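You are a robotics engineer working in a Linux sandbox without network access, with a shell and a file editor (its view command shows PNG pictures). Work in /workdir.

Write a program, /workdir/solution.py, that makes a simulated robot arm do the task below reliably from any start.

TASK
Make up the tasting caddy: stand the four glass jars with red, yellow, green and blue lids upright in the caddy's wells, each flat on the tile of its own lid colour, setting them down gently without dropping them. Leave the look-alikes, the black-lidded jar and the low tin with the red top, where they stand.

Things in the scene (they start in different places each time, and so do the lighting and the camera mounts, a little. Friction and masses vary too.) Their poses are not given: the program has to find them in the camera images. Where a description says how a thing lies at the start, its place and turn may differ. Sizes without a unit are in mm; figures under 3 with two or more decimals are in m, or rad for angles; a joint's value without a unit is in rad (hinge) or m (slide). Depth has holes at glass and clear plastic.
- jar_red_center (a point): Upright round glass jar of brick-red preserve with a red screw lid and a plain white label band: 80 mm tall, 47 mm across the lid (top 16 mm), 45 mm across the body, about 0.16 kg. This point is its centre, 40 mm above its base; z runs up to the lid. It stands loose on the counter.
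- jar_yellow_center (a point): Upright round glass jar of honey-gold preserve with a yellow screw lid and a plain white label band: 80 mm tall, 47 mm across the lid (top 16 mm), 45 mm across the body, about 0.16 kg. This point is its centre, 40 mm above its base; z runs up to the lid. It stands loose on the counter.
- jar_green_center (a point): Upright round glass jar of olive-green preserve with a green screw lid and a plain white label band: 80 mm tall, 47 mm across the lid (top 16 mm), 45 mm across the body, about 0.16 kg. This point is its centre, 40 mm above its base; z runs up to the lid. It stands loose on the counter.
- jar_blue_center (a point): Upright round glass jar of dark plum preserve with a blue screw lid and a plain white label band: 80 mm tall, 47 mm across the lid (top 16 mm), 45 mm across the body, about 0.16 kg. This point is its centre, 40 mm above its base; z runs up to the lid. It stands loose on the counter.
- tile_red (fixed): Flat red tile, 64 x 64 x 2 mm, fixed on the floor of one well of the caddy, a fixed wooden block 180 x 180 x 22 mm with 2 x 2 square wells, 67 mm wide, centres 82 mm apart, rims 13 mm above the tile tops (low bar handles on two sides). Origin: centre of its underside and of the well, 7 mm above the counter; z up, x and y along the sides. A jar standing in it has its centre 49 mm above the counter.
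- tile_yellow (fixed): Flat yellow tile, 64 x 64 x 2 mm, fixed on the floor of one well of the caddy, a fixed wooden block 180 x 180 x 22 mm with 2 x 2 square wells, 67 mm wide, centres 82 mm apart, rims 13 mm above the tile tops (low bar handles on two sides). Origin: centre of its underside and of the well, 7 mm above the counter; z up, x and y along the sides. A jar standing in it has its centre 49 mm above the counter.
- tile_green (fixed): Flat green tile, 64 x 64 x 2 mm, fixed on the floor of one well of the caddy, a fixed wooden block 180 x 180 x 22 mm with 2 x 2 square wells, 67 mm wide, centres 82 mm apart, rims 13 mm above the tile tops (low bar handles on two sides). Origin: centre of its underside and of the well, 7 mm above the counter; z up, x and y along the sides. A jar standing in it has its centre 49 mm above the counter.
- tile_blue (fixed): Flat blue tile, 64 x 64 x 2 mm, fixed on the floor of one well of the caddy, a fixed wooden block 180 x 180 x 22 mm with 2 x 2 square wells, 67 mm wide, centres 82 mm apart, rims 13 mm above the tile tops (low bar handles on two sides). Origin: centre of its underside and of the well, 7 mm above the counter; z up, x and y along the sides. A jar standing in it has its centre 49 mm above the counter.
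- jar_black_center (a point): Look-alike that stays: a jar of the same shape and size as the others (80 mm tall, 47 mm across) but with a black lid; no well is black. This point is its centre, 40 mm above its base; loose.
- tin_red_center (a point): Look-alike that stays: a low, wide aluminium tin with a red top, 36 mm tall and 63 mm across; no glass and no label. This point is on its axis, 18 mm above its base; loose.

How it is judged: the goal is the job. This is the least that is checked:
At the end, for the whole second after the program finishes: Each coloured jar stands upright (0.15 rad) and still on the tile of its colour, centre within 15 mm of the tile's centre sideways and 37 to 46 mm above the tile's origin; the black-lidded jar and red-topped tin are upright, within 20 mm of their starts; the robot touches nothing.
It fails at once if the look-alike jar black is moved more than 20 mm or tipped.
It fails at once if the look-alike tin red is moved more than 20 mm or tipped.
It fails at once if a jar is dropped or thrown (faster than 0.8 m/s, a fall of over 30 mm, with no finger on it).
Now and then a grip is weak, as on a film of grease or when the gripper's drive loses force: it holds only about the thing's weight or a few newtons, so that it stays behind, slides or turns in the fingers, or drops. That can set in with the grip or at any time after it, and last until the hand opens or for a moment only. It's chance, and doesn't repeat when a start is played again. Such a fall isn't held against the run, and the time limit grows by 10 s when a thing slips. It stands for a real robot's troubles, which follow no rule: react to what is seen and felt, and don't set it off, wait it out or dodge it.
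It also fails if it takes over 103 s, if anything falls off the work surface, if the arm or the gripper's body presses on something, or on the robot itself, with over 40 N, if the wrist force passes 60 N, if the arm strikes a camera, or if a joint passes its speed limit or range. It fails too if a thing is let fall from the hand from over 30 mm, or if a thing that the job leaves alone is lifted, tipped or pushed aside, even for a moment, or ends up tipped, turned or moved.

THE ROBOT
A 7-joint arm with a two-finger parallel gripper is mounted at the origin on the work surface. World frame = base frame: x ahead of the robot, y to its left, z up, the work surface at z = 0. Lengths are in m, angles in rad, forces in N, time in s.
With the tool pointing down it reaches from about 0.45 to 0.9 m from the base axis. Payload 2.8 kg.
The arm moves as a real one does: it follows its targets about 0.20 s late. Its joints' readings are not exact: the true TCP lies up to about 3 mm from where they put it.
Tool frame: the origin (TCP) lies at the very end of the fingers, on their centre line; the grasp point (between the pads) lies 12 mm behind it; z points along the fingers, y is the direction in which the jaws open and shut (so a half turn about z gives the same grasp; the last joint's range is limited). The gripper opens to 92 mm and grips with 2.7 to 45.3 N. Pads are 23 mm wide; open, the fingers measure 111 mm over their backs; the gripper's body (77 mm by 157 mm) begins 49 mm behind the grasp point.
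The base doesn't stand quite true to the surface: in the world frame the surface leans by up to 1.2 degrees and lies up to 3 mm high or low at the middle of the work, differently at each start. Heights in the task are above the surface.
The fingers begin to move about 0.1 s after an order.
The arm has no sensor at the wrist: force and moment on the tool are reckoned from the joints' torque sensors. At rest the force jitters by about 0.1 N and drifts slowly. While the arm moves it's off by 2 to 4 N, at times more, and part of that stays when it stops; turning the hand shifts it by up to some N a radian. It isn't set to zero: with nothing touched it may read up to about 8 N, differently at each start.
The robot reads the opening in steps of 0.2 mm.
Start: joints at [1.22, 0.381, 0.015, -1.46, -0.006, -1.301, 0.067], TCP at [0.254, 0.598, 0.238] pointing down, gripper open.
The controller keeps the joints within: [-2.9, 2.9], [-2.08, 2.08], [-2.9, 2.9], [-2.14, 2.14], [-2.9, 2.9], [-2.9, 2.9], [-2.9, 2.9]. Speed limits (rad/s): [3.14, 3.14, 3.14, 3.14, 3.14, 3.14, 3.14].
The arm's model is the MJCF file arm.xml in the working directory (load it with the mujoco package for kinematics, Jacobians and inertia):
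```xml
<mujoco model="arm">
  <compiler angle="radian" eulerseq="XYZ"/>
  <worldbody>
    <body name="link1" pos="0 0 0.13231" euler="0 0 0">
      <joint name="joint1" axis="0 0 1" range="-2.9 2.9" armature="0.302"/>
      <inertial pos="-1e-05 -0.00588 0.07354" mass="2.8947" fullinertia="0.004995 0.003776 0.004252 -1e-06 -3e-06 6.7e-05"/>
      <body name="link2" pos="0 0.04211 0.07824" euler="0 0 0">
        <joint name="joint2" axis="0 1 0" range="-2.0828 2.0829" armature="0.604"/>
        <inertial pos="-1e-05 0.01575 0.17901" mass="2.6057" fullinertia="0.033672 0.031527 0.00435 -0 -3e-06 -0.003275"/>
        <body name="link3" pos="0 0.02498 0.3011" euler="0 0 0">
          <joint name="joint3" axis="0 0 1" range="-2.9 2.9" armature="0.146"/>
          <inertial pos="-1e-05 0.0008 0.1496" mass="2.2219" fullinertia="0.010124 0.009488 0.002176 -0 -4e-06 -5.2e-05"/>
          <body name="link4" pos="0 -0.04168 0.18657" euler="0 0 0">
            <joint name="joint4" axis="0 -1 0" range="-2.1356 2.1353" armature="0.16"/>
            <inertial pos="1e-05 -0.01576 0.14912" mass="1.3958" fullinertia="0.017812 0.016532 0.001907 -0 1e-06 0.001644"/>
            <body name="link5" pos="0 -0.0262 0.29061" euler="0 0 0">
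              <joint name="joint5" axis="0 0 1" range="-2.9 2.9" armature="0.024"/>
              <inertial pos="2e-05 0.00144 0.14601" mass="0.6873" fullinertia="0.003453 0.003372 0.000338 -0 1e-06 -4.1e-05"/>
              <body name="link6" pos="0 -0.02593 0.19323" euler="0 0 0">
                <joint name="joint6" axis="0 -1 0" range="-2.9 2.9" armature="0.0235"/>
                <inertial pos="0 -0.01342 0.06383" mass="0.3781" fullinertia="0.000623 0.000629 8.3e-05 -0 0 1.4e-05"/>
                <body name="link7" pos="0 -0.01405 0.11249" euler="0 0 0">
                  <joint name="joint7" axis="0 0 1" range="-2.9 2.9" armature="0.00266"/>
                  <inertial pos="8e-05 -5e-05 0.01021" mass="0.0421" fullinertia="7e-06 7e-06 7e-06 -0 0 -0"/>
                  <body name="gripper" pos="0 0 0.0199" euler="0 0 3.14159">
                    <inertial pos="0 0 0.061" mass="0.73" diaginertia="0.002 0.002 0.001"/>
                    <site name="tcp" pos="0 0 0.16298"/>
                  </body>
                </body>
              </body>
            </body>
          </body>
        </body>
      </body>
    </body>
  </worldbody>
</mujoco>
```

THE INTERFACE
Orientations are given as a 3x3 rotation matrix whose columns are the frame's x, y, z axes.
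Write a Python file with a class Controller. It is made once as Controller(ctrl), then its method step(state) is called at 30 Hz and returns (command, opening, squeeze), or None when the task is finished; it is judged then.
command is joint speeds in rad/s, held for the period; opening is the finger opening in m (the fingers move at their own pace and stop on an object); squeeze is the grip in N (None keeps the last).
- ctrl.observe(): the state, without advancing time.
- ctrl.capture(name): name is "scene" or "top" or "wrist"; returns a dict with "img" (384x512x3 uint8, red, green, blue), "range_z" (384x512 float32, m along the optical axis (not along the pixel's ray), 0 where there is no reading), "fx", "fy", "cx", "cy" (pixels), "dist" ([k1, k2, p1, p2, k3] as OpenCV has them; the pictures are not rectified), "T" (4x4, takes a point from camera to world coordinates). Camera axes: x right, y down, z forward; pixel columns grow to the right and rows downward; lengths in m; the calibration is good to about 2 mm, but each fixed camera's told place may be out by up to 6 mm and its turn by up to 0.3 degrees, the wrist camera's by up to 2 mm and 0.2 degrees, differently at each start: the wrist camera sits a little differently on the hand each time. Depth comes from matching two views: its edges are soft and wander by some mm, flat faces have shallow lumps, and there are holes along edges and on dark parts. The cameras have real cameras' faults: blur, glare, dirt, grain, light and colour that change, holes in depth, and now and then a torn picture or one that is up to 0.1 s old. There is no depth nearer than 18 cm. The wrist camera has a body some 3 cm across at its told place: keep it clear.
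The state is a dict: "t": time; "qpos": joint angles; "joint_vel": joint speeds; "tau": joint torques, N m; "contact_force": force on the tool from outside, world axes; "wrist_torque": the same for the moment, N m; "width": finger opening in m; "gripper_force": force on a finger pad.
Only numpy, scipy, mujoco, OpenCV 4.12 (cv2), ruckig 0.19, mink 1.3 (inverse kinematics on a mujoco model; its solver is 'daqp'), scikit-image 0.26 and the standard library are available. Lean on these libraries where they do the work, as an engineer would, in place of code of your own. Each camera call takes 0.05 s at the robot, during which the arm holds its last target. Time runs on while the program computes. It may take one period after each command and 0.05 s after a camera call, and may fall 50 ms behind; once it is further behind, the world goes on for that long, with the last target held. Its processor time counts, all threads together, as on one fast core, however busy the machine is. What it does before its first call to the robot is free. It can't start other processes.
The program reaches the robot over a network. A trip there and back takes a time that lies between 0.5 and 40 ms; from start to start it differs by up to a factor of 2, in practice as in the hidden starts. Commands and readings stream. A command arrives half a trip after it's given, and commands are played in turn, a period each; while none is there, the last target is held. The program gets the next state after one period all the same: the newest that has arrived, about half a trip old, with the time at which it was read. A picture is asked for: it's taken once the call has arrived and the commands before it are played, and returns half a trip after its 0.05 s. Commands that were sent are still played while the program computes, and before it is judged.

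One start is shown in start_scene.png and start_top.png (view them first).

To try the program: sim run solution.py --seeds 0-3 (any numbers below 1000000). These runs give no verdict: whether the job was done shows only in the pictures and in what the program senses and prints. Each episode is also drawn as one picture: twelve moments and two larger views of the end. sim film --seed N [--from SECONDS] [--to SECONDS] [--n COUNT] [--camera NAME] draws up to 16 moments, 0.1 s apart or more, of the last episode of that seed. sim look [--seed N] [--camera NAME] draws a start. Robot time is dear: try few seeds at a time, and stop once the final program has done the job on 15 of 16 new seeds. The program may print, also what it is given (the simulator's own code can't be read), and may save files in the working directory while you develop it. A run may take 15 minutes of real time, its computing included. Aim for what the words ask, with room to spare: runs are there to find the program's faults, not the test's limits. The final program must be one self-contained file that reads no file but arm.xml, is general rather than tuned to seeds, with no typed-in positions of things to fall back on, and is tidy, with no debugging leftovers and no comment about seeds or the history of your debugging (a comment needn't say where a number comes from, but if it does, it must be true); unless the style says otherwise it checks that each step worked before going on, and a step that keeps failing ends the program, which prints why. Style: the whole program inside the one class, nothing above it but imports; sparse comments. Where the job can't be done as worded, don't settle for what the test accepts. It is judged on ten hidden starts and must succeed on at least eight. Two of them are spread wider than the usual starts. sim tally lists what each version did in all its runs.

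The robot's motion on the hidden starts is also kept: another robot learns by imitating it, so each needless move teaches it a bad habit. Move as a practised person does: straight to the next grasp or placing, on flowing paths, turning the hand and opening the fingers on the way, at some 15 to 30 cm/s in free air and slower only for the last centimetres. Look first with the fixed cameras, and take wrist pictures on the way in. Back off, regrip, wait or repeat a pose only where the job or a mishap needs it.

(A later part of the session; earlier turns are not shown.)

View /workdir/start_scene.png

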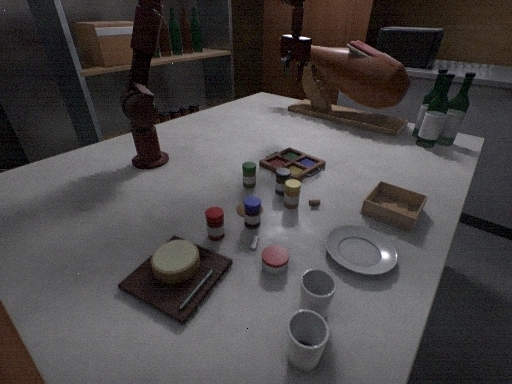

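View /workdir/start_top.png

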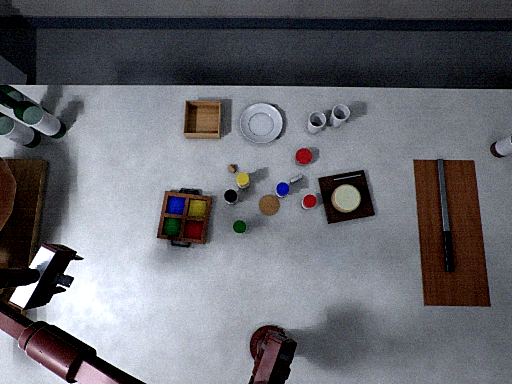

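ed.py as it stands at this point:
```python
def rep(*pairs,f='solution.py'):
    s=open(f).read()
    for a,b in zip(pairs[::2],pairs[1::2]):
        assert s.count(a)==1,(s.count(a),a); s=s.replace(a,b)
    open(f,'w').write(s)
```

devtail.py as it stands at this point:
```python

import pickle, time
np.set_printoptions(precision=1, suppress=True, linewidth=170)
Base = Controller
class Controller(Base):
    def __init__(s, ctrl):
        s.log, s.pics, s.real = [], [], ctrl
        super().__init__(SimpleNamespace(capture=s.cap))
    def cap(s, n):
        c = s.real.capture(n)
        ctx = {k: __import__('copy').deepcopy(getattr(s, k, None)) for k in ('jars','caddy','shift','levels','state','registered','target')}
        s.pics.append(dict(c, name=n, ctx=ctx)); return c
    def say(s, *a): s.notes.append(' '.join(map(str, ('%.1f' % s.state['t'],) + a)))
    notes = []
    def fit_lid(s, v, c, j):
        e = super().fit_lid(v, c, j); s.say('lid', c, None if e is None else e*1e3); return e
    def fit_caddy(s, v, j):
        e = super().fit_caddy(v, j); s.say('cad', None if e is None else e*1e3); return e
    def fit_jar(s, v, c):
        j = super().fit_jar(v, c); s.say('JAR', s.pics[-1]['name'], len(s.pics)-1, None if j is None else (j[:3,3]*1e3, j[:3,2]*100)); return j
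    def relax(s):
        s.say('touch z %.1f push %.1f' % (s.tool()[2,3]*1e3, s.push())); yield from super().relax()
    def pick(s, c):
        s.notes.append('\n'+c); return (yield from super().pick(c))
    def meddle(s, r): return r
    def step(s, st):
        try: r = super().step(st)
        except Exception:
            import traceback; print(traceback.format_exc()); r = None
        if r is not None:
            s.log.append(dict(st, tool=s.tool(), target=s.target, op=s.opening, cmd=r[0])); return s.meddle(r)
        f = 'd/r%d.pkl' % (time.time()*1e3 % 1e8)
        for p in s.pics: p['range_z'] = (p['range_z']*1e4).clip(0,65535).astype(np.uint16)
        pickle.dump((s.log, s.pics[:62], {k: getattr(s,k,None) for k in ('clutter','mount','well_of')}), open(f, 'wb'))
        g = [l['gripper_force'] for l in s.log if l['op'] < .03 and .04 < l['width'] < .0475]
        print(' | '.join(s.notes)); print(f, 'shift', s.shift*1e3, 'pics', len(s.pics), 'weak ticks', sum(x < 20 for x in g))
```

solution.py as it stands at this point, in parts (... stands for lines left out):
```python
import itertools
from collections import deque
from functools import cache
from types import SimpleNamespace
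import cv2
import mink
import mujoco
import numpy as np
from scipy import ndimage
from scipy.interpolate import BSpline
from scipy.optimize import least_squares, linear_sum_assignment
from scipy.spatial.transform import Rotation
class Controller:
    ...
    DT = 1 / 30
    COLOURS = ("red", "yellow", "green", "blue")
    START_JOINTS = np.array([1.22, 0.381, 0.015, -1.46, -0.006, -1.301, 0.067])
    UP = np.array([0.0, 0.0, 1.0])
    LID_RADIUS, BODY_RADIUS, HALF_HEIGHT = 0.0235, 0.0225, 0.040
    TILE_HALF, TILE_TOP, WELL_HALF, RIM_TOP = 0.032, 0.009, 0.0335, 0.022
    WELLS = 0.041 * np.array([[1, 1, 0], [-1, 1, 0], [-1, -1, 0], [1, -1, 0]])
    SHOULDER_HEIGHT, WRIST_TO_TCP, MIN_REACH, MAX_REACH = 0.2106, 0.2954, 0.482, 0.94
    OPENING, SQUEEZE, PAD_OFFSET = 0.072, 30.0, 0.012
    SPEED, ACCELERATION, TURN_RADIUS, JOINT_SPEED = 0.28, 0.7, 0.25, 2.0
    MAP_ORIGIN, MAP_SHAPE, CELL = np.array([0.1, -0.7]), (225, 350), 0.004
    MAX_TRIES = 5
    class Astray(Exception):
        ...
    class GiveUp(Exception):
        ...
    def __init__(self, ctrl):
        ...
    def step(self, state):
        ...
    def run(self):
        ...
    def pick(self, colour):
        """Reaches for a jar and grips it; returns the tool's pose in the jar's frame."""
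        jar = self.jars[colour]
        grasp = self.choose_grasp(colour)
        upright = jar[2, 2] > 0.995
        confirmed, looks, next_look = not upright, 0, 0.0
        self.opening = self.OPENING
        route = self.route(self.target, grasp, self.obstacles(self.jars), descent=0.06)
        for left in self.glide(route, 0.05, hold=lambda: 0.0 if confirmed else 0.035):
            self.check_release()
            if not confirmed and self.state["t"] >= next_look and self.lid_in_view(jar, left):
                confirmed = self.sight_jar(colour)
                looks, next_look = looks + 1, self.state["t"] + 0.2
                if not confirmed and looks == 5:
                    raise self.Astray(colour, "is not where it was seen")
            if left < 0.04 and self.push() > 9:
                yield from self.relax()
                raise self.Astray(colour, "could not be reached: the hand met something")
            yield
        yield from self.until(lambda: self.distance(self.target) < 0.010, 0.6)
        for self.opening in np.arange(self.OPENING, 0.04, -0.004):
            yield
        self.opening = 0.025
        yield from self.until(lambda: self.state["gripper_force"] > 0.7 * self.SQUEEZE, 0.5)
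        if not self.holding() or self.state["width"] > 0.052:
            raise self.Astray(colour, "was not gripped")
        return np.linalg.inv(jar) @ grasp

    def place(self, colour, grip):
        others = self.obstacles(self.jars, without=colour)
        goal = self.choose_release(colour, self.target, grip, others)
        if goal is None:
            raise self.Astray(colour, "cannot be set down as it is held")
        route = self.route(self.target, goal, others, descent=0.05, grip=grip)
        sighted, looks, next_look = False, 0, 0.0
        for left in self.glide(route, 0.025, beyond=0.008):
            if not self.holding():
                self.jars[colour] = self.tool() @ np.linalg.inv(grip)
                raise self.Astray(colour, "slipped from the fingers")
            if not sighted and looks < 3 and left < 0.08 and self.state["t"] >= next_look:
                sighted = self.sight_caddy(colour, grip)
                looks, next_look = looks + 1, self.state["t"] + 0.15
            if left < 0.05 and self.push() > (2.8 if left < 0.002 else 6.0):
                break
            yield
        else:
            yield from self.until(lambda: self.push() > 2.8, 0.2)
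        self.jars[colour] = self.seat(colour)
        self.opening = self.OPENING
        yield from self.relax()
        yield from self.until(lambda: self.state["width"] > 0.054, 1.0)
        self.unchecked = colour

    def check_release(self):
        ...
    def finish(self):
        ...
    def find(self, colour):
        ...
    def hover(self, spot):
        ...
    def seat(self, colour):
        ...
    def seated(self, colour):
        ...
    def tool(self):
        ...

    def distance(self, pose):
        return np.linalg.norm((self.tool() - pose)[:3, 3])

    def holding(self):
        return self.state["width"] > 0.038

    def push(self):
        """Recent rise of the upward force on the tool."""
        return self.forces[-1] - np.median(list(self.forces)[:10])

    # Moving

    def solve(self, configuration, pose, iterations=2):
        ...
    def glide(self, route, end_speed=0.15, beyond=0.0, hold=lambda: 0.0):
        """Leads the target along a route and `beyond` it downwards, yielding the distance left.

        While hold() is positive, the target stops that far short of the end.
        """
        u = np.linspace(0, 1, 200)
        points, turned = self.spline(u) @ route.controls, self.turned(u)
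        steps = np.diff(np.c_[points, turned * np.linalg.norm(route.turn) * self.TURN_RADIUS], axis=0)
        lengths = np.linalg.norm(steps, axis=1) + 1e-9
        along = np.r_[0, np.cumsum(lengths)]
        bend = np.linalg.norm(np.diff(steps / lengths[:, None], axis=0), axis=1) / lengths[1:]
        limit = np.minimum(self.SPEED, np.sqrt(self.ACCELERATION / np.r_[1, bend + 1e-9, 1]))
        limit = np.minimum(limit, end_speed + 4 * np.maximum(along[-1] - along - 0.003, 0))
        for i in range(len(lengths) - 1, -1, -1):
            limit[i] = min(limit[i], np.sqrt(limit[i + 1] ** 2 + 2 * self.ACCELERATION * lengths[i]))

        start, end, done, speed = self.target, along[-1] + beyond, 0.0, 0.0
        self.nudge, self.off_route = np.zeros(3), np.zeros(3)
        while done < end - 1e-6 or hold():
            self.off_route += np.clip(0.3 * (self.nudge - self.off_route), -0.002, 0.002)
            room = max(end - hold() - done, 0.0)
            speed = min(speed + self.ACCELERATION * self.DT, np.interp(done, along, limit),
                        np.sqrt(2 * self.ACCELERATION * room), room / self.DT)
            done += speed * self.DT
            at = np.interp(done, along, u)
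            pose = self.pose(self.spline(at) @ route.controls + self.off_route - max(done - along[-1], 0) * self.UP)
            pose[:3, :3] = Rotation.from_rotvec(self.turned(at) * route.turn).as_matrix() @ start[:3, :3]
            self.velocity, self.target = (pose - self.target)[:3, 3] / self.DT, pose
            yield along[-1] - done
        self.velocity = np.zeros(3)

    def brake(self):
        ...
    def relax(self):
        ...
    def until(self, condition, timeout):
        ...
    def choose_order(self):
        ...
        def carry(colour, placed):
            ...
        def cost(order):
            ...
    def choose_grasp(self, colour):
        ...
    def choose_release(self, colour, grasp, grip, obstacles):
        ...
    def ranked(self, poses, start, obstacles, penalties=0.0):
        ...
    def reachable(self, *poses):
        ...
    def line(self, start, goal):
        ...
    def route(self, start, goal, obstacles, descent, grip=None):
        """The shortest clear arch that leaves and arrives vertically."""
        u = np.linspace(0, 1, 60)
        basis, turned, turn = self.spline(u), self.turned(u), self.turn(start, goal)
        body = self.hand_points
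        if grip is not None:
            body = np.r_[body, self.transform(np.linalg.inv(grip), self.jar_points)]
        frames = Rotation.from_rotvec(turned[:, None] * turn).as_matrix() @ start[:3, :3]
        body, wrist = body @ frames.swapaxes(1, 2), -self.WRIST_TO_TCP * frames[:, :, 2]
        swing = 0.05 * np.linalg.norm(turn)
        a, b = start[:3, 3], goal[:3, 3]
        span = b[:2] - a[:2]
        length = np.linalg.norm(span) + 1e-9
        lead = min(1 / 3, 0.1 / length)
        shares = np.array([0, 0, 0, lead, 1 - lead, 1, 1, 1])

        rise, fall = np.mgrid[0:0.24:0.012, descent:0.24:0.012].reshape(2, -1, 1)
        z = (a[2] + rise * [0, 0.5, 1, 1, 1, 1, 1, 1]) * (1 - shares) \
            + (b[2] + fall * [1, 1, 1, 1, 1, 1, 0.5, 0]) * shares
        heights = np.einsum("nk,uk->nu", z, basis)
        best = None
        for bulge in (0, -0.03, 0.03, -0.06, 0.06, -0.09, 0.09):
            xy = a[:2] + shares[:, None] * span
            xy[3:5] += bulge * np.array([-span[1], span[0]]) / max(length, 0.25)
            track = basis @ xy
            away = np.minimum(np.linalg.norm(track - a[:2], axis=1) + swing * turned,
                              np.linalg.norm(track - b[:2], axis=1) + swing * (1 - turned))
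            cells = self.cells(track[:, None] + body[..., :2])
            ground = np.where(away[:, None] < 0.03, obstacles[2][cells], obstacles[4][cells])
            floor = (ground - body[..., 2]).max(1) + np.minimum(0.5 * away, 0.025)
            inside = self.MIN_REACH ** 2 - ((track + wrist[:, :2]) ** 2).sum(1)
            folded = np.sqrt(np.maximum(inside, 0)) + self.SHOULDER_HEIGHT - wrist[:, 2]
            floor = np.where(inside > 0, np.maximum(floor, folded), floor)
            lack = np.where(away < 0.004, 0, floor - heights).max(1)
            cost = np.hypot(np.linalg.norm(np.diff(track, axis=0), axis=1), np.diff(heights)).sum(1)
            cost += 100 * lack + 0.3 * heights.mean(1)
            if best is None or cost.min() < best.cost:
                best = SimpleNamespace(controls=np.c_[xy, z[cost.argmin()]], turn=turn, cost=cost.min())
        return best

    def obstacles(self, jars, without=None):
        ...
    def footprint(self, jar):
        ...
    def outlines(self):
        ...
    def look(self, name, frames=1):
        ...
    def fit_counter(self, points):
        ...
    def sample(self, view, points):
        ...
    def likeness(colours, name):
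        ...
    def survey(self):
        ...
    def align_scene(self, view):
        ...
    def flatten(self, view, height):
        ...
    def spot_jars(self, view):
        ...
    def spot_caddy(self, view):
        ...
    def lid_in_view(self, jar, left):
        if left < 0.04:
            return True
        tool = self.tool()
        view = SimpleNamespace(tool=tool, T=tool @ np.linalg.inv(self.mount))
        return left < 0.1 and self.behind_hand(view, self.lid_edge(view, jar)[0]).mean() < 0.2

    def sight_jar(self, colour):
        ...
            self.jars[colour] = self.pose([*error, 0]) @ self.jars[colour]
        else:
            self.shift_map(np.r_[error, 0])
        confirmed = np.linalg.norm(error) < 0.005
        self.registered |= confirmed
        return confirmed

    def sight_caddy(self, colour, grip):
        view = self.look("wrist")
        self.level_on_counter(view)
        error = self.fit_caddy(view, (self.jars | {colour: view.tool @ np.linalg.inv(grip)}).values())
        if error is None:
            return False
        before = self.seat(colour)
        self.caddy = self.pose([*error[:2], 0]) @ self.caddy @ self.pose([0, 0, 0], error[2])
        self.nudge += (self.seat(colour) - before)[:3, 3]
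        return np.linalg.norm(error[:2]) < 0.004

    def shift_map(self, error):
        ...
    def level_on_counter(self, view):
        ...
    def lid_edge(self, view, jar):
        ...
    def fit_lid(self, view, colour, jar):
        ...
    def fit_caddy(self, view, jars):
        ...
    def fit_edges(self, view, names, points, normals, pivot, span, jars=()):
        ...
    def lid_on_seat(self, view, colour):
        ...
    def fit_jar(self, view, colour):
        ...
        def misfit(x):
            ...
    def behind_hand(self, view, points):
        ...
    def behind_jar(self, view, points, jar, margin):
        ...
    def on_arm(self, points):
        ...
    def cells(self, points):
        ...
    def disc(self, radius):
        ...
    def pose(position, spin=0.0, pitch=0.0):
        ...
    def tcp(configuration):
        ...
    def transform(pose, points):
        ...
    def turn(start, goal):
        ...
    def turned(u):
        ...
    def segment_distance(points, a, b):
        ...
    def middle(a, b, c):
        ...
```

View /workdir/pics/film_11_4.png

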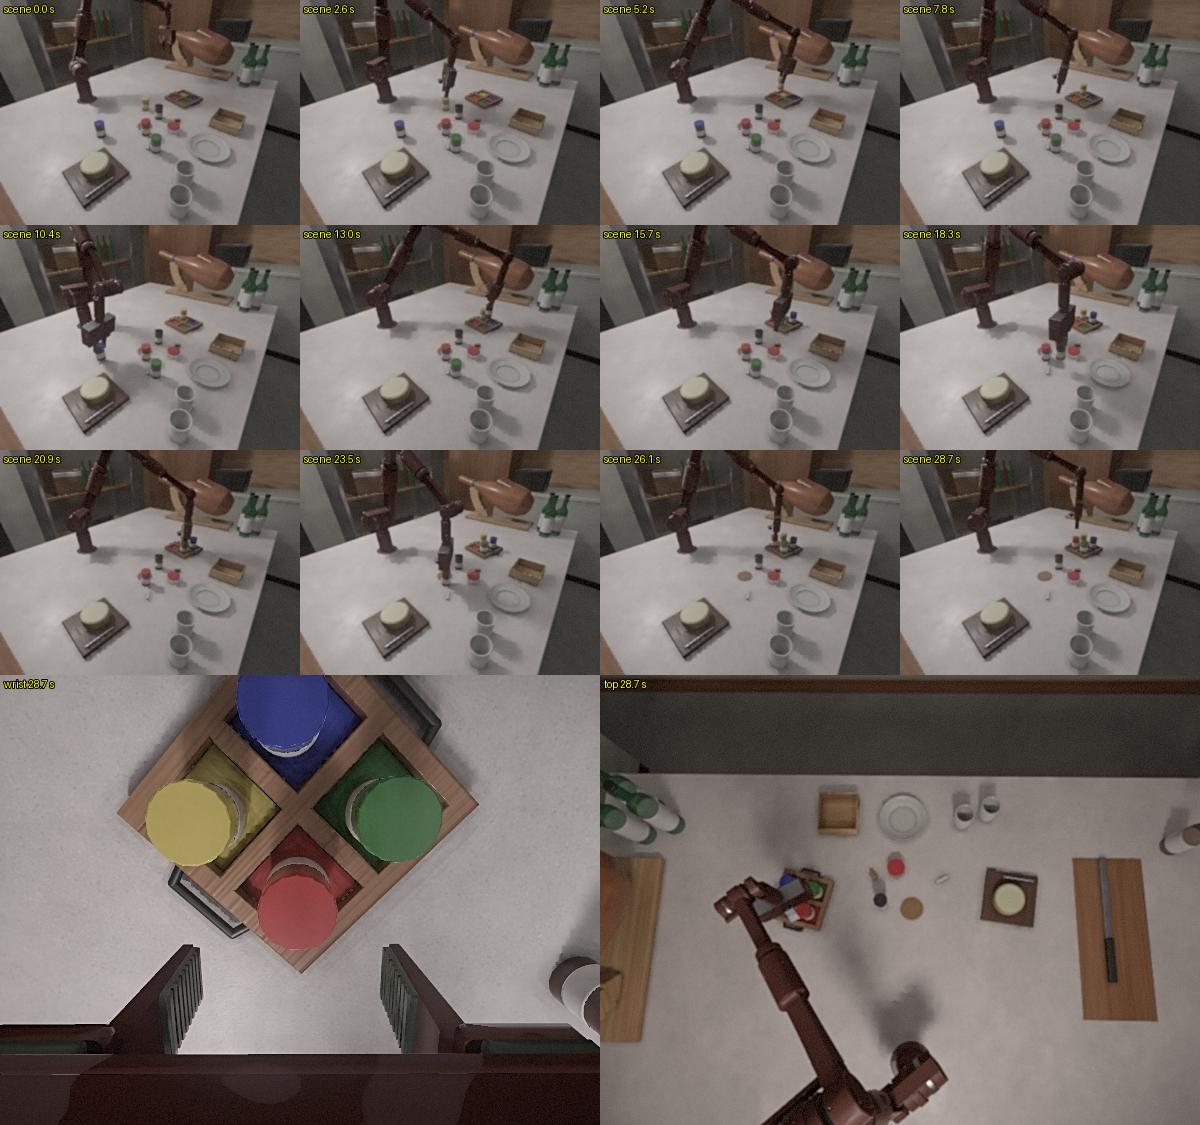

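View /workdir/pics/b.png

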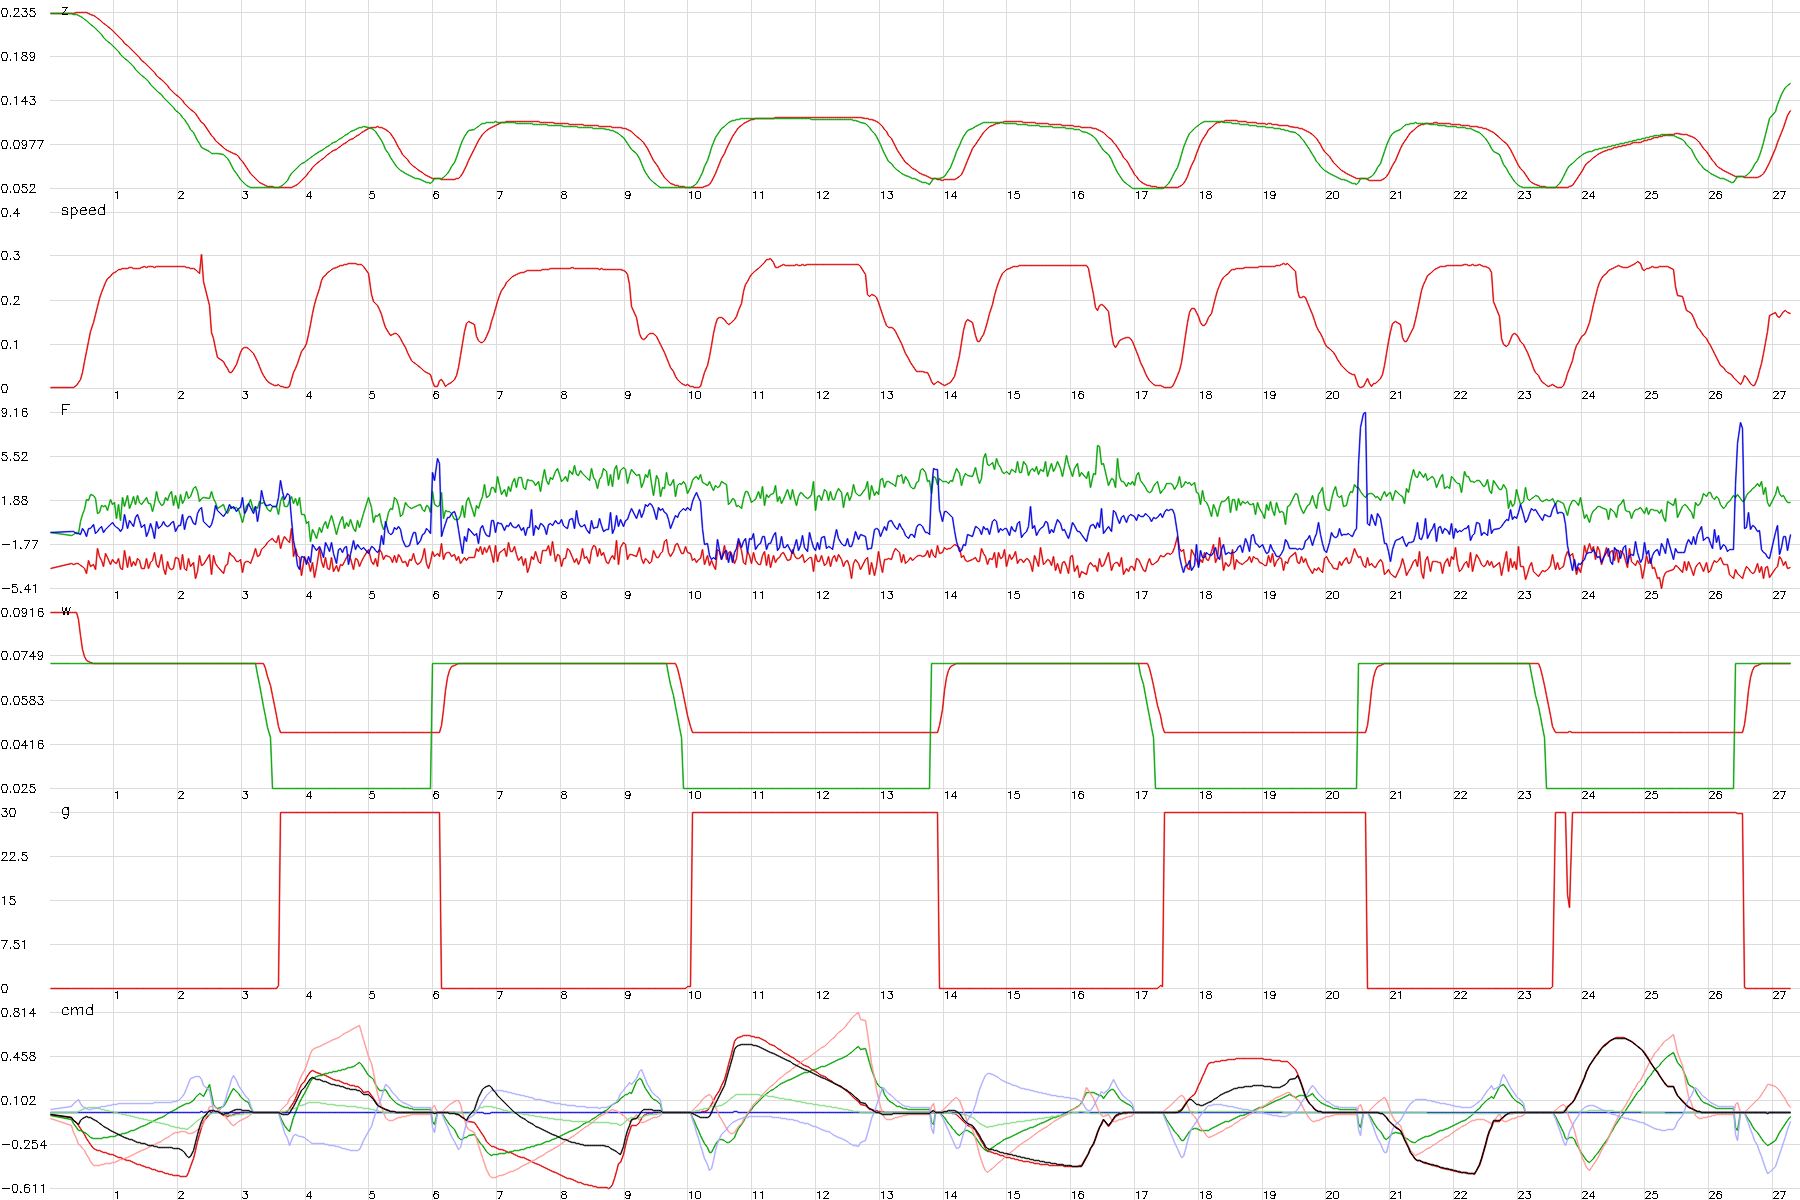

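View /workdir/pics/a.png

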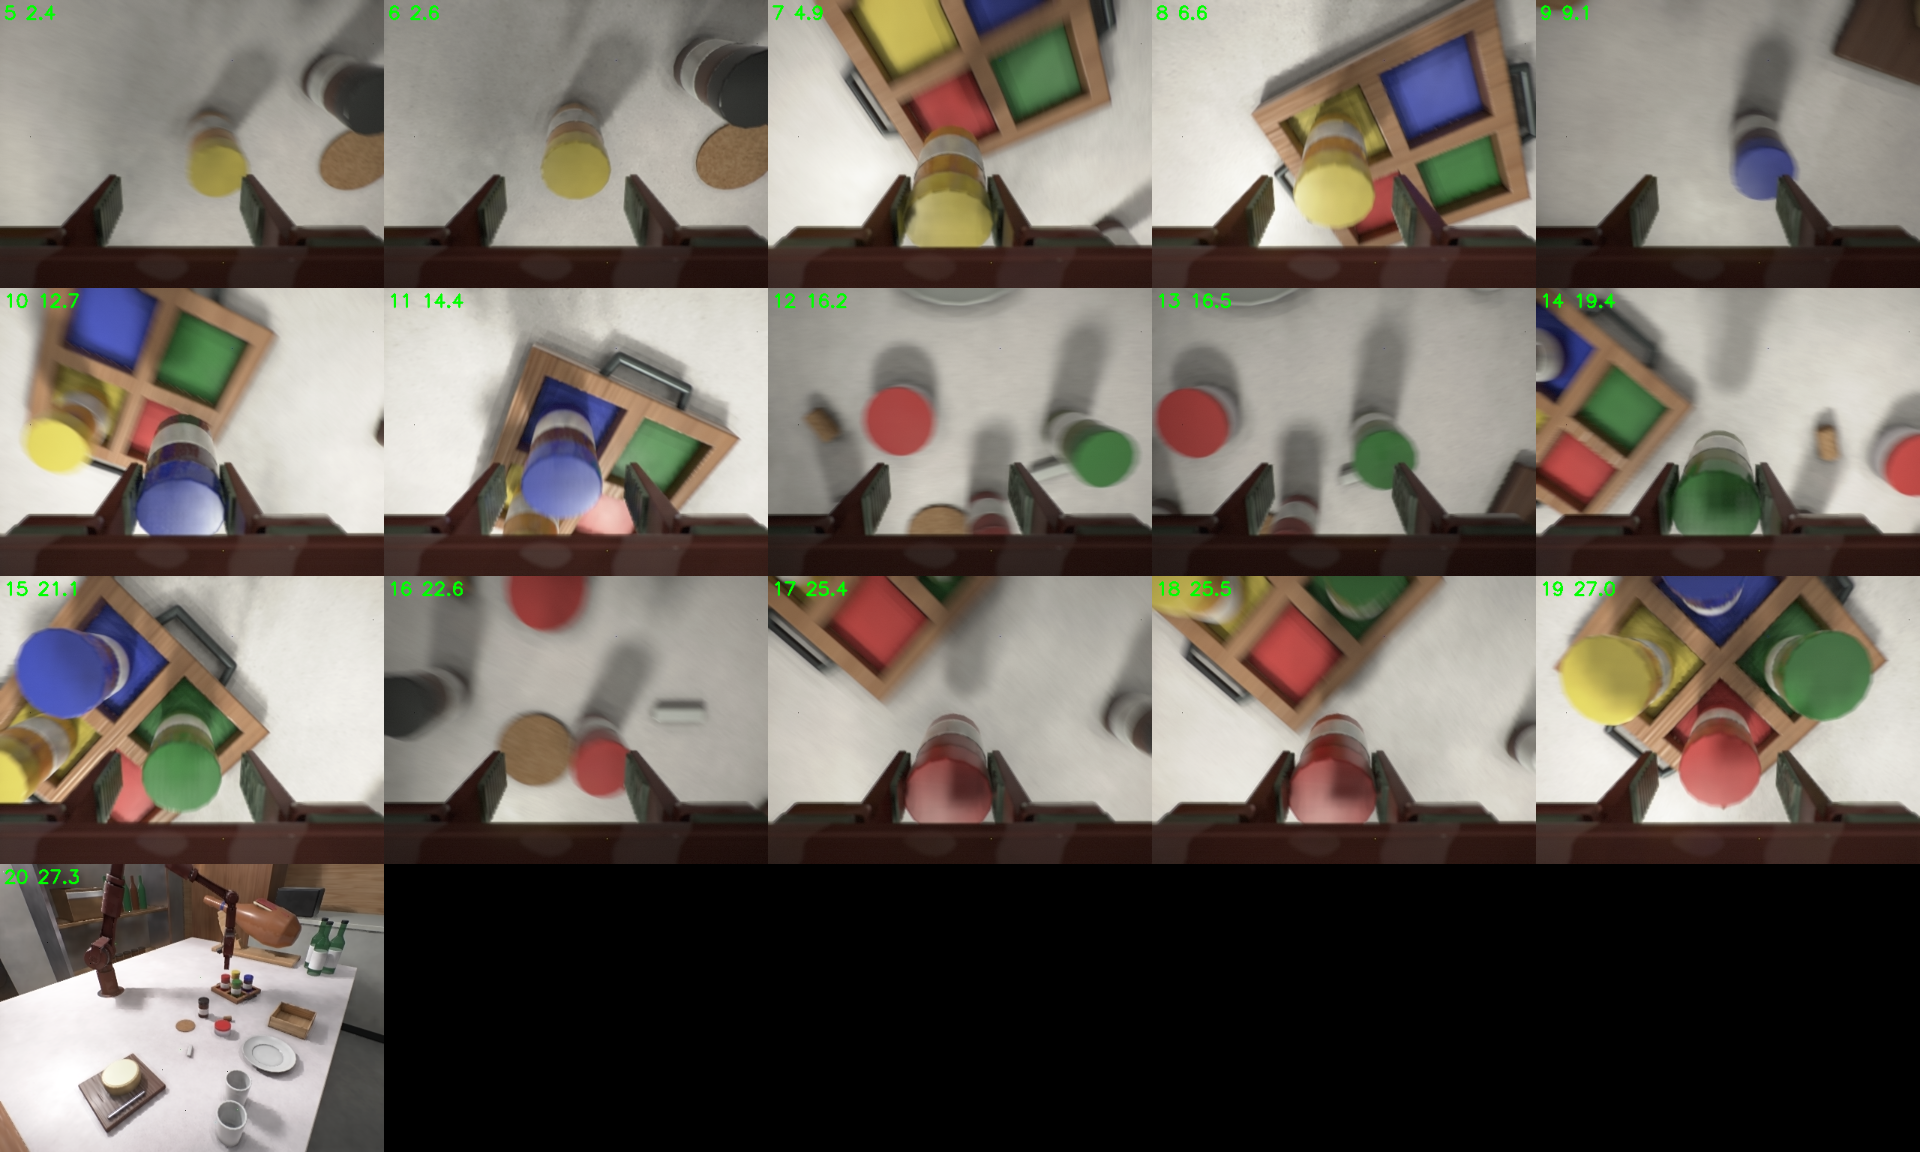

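```bash
cd /workdir; python3 - <<'E'
from ed import rep
rep('''        for self.opening in np.arange(self.OPENING, 0.04, -0.004):
            yield
        self.opening = 0.025
        yield from self.until(lambda: self.state["gripper_force"] > 0.7 * self.SQUEEZE, 0.5)
        if not self.holding() or self.state["width"] > 0.052:
            raise self.Astray(colour, "was not gripped")
        return np.linalg.inv(jar) @ grasp
''','''        yield from self.close()
        if self.holding() and not self.firm():
            print(f"{self.state['t']:.1f} s: the grip on the {colour} jar feels weak")
            self.opening = 0.06
            yield from self.until(lambda: self.state["width"] > 0.056, 0.6)
            yield from self.close()
        if not self.holding() or self.state["width"] > 0.052:
            raise self.Astray(colour, "was not gripped")
        return np.linalg.inv(jar) @ grasp

    def close(self):
        while self.opening > 0.044:
            self.opening -= 0.004
            yield
        self.opening = 0.025
        yield from self.until(self.firm, 0.5)
''','descent=0.06)','descent=0.07)',
'''others, descent=0.05, grip=grip)
''','''others, descent=0.06, grip=grip)
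        label = self.label_height(self.look("wrist"), grip)
''',
'''            if not sighted and looks < 3 and left < 0.08 and self.state["t"] >= next_look:
                sighted = self.sight_caddy(colour, grip)
                looks, next_look = looks + 1, self.state["t"] + 0.15
''','''            over = left < 0.07 and np.linalg.norm((self.tool() - goal)[:2, 3]) < 0.04
            if over and not sighted and looks < 2 and self.state["t"] >= next_look:
                view = self.look("wrist")
                sighted = self.sight_caddy(view, colour, grip)
                # A jar that has slid down in the fingers meets its tile that much sooner.
                self.nudge[2] = np.clip(label - self.label_height(view, grip), 0, 0.028)
                looks, next_look = looks + 1, self.state["t"] + 0.2
''','''    def sight_caddy(self, colour, grip):
        view = self.look("wrist")
''','''    def label_height(self, view, grip):
        """Where along the held jar, if it sits as gripped, the white label begins."""
        jar = view.tool @ np.linalg.inv(grip)
        eye = (np.linalg.inv(jar) @ view.T)[:2, 3]
        angles, heights = np.meshgrid(np.arctan2(eye[1], eye[0]) + np.linspace(-0.4, 0.4, 15),
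                                      np.arange(0.02, -0.03, -0.0005))
        wall = np.dstack([self.BODY_RADIUS * np.cos(angles), self.BODY_RADIUS * np.sin(angles), heights])
        whiteness = self.sample(view, self.transform(jar, wall))[0].min(-1).mean(1)
        return heights[ndimage.gaussian_filter1d(whiteness, 3, order=1, mode="nearest").argmax(), 0]

    def sight_caddy(self, view, colour, grip):
''','''    def push(self):''','''    def firm(self):
        return self.state["gripper_force"] > 0.7 * self.SQUEEZE

    def push(self):''',
'''        return left < 0.1 and self.behind''','''        over = left < 0.1 and np.linalg.norm((tool - jar)[:2, 3]) < 0.045
        return over and self.behind''',
'''            room = max(end - hold()''','''            end = along[-1] + beyond + self.nudge[2]
            room = max(end - hold()''',
'''np.mgrid[0:0.24:0.012, descent''','''np.mgrid[lift:0.24:0.012, descent''',
'''        body = self.hand_points
        if grip is not None:
''','''        body, lift, headroom = self.hand_points, 0.0, 0.025
        if grip is not None:
            lift, headroom = 0.05, 0.03
''','np.minimum(0.5 * away, 0.025)','np.minimum(away, headroom)')
rep("    def relax(s):","""    def label_height(s, v, g):
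        h = super().label_height(v, g); s.say('lab %.1f' % (h*1e3)); return h
    def relax(s):""",f='devtail.py')
E
cat > drop.py <<'E'

Dev = Controller
class Controller(Dev):
    # test harness: lets each jar go once, at a different stage of its carry
    STAGES = [('lift',0),('at',.16),('at',.045),('at',.09)]
    seen = []; armed = None; until_t = -1
    def place(s, c, g):
        if c not in s.seen: s.armed = (c, s.STAGES[len(s.seen)]); s.seen.append(c)
        yield from super().place(c, g)
    def meddle(s, r):
        if s.armed:
            c, (k, d) = s.armed
            if k == 'lift' or np.linalg.norm((s.tool()-s.seat(c))[:2,3]) < d + .02:
                s.armed = None; s.until_t = s.state['t'] + (.45 if k == 'lift' else .25); s.say('DROP', k, d)
        return (r[0], .049, r[2]) if s.state['t'] < s.until_t else r
E
cat solution.py devtail.py drop.py > devdrop.py; timeout 1500 sim run devdrop.py --seeds 0-1
```

```text
seed 0: ran (18.1 s, 0.07 s of it while the program computed)
  peaks (forces smoothed over 0.04 s; joint_speed as a share of its limit): {'wrist_N': 7.3, 'joint_speed': 0.33}
  printed:
    5.1 s: the yellow jar slipped from the fingers
    14.9 s: the red jar slipped from the fingers
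    Giving up: no clear grasp of the red jar is within reach
    0.0 cad [ 0.2  0.4 14.8] | 
    yellow | 3.6 lid yellow [-2.7 -1.9] | 4.5 lab 10.0 | 4.5 DROP lift 0 | 5.5 lid yellow [-0.2  0.1] | 5.5 JAR wrist 7 (array([665.4, -87.1,  40.2]), array([  0.,   0., 100.])) | 5.7 lid yellow [-0.1  0.2] | 5.7 JAR wrist 8 (array([665.4, -87.1,  40.2]), array([  0.,   0., 100.])) | 
    yellow | 5.9 lid yellow [-0. -0.] | 7.1 lab 7.5 | 9.8 cad [-3.3 -1.2 10.1] | 9.8 lab 8.5 | 10.7 touch z 61.8 push 13.1 | 
    red | 11.3 lid yellow [-0.5  2.1] | 12.4 lid red [2.2 3. ] | 13.4 lab 17.5 | 14.4 DROP at 0.16 | 15.2 JAR wrist 15 None | 15.2 JAR scene 16 (array([554. , 179.4,  20.5]), array([-27.2, -96. ,   6.2])) | 16.5 JAR wrist 17 (array([556.9, 181.2,  22.3]), array([-23.8, -97.1,   2.1])) | 16.8 JAR wrist 18 (array([557.1, 180.6,  22.2]), array([-24.4, -96.9,   2.6])) | 
    red
    d/r15277388.pkl shift [-2.7 -1.9  1.1] pics 19 weak ticks 6
seed 1: ran (33.57 s, 0.07 s of it while the program computed)
  peaks (forces smoothed over 0.04 s; joint_speed as a share of its limit): {'wrist_N': 5.06, 'joint_speed': 0.44}
  printed:
    4.3 s: the red jar slipped from the fingers
    15.3 s: the green jar slipped from the fingers
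    19.9 s: the green jar slipped from the fingers
    31.7 s: the yellow jar slipped from the fingers
    Giving up: no clear grasp of the yellow jar is within reach
    0.0 cad [-1.1  0.7  8.2] | 
    red | 2.5 lid red [ 4.7 -5.7] | 2.7 lid red [-0.3 -0.9] | 3.6 lab 11.0 | 3.6 DROP lift 0 | 4.6 lid red [-0.2  1.9] | 4.6 JAR wrist 8 (array([516.4, 169.6,  40. ]), array([  0.,   0., 100.])) | 4.8 lid red [0.7 0.7] | 4.8 JAR wrist 9 (array([516.3, 169.5,  40.1]), array([  0.,   0., 100.])) | 
    red | 5.0 lid red [0. 0.] | 6.3 lab 11.0 | 9.1 cad [-1.1 -6.5 11.5] | 9.1 lab 11.0 | 9.3 cad [-0.2  0.1  1.7] | 9.3 lab 10.5 | 10.1 touch z 61.7 push 3.2 | 
    green | 10.7 lid red [-1.4  1.7] | 12.1 lid green [1.5 0.6] | 13.2 lab 17.5 | 14.8 DROP at 0.16 | 15.6 JAR wrist 17 None | 15.6 JAR scene 18 (array([ 598.7, -300.8,   42.7]), array([ 96.6, -25.4,   4.5])) | 16.7 JAR wrist 19 (array([ 590.6, -310.1,   41.5]), array([93.7, 18.9, 29.4])) | 17.0 JAR wrist 20 (array([ 590.5, -309.9,   41.5]), array([93.4, 19.3, 29.9])) | 
    green | 19.4 lab -11.5 | 20.2 JAR wrist 22 None | 20.2 JAR scene 23 (array([ 585.9, -297.5,   41.6]), array([93.7, 20. , 28.7])) | 21.7 JAR wrist 24 (array([ 591.8, -307.1,   41.5]), array([93.5, 19.6, 29.7])) | 21.9 JAR wrist 25 (array([ 591.9, -307. ,   41.6]), array([93.3, 19.9, 29.8])) | 
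    green | 24.1 lab -23.0 | 26.1 cad [ 0.5  1.9 -9.1] | 26.1 lab 8.0 | 27.1 touch z 57.2 push 3.6 | 
    yellow | 27.7 lid green [4. 3.] | 29.0 lid yellow [ 1.7 -4.1] | 29.9 lab 5.0 | 31.2 DROP at 0.045 | 31.4 cad [3.9 0.3 4.6] | 31.4 lab -26.5 | 32.0 JAR wrist 32 (array([ 574.7, -309.4,   38.8]), array([ 26.5, -93.6,  23. ])) | 32.2 JAR wrist 33 (array([ 574.8, -309.6,   38.8]), array([ 26.6, -93.7,  22.6])) | 
    yellow
    d/r15307927.pkl shift [ 4.3 -6.5 -3.7] pics 34 weak ticks 17
seed 0 drawn, picture: /workdir/pics/film_13_0.png
seed 1 drawn, picture: /workdir/pics/film_13_1.png
2 run
```

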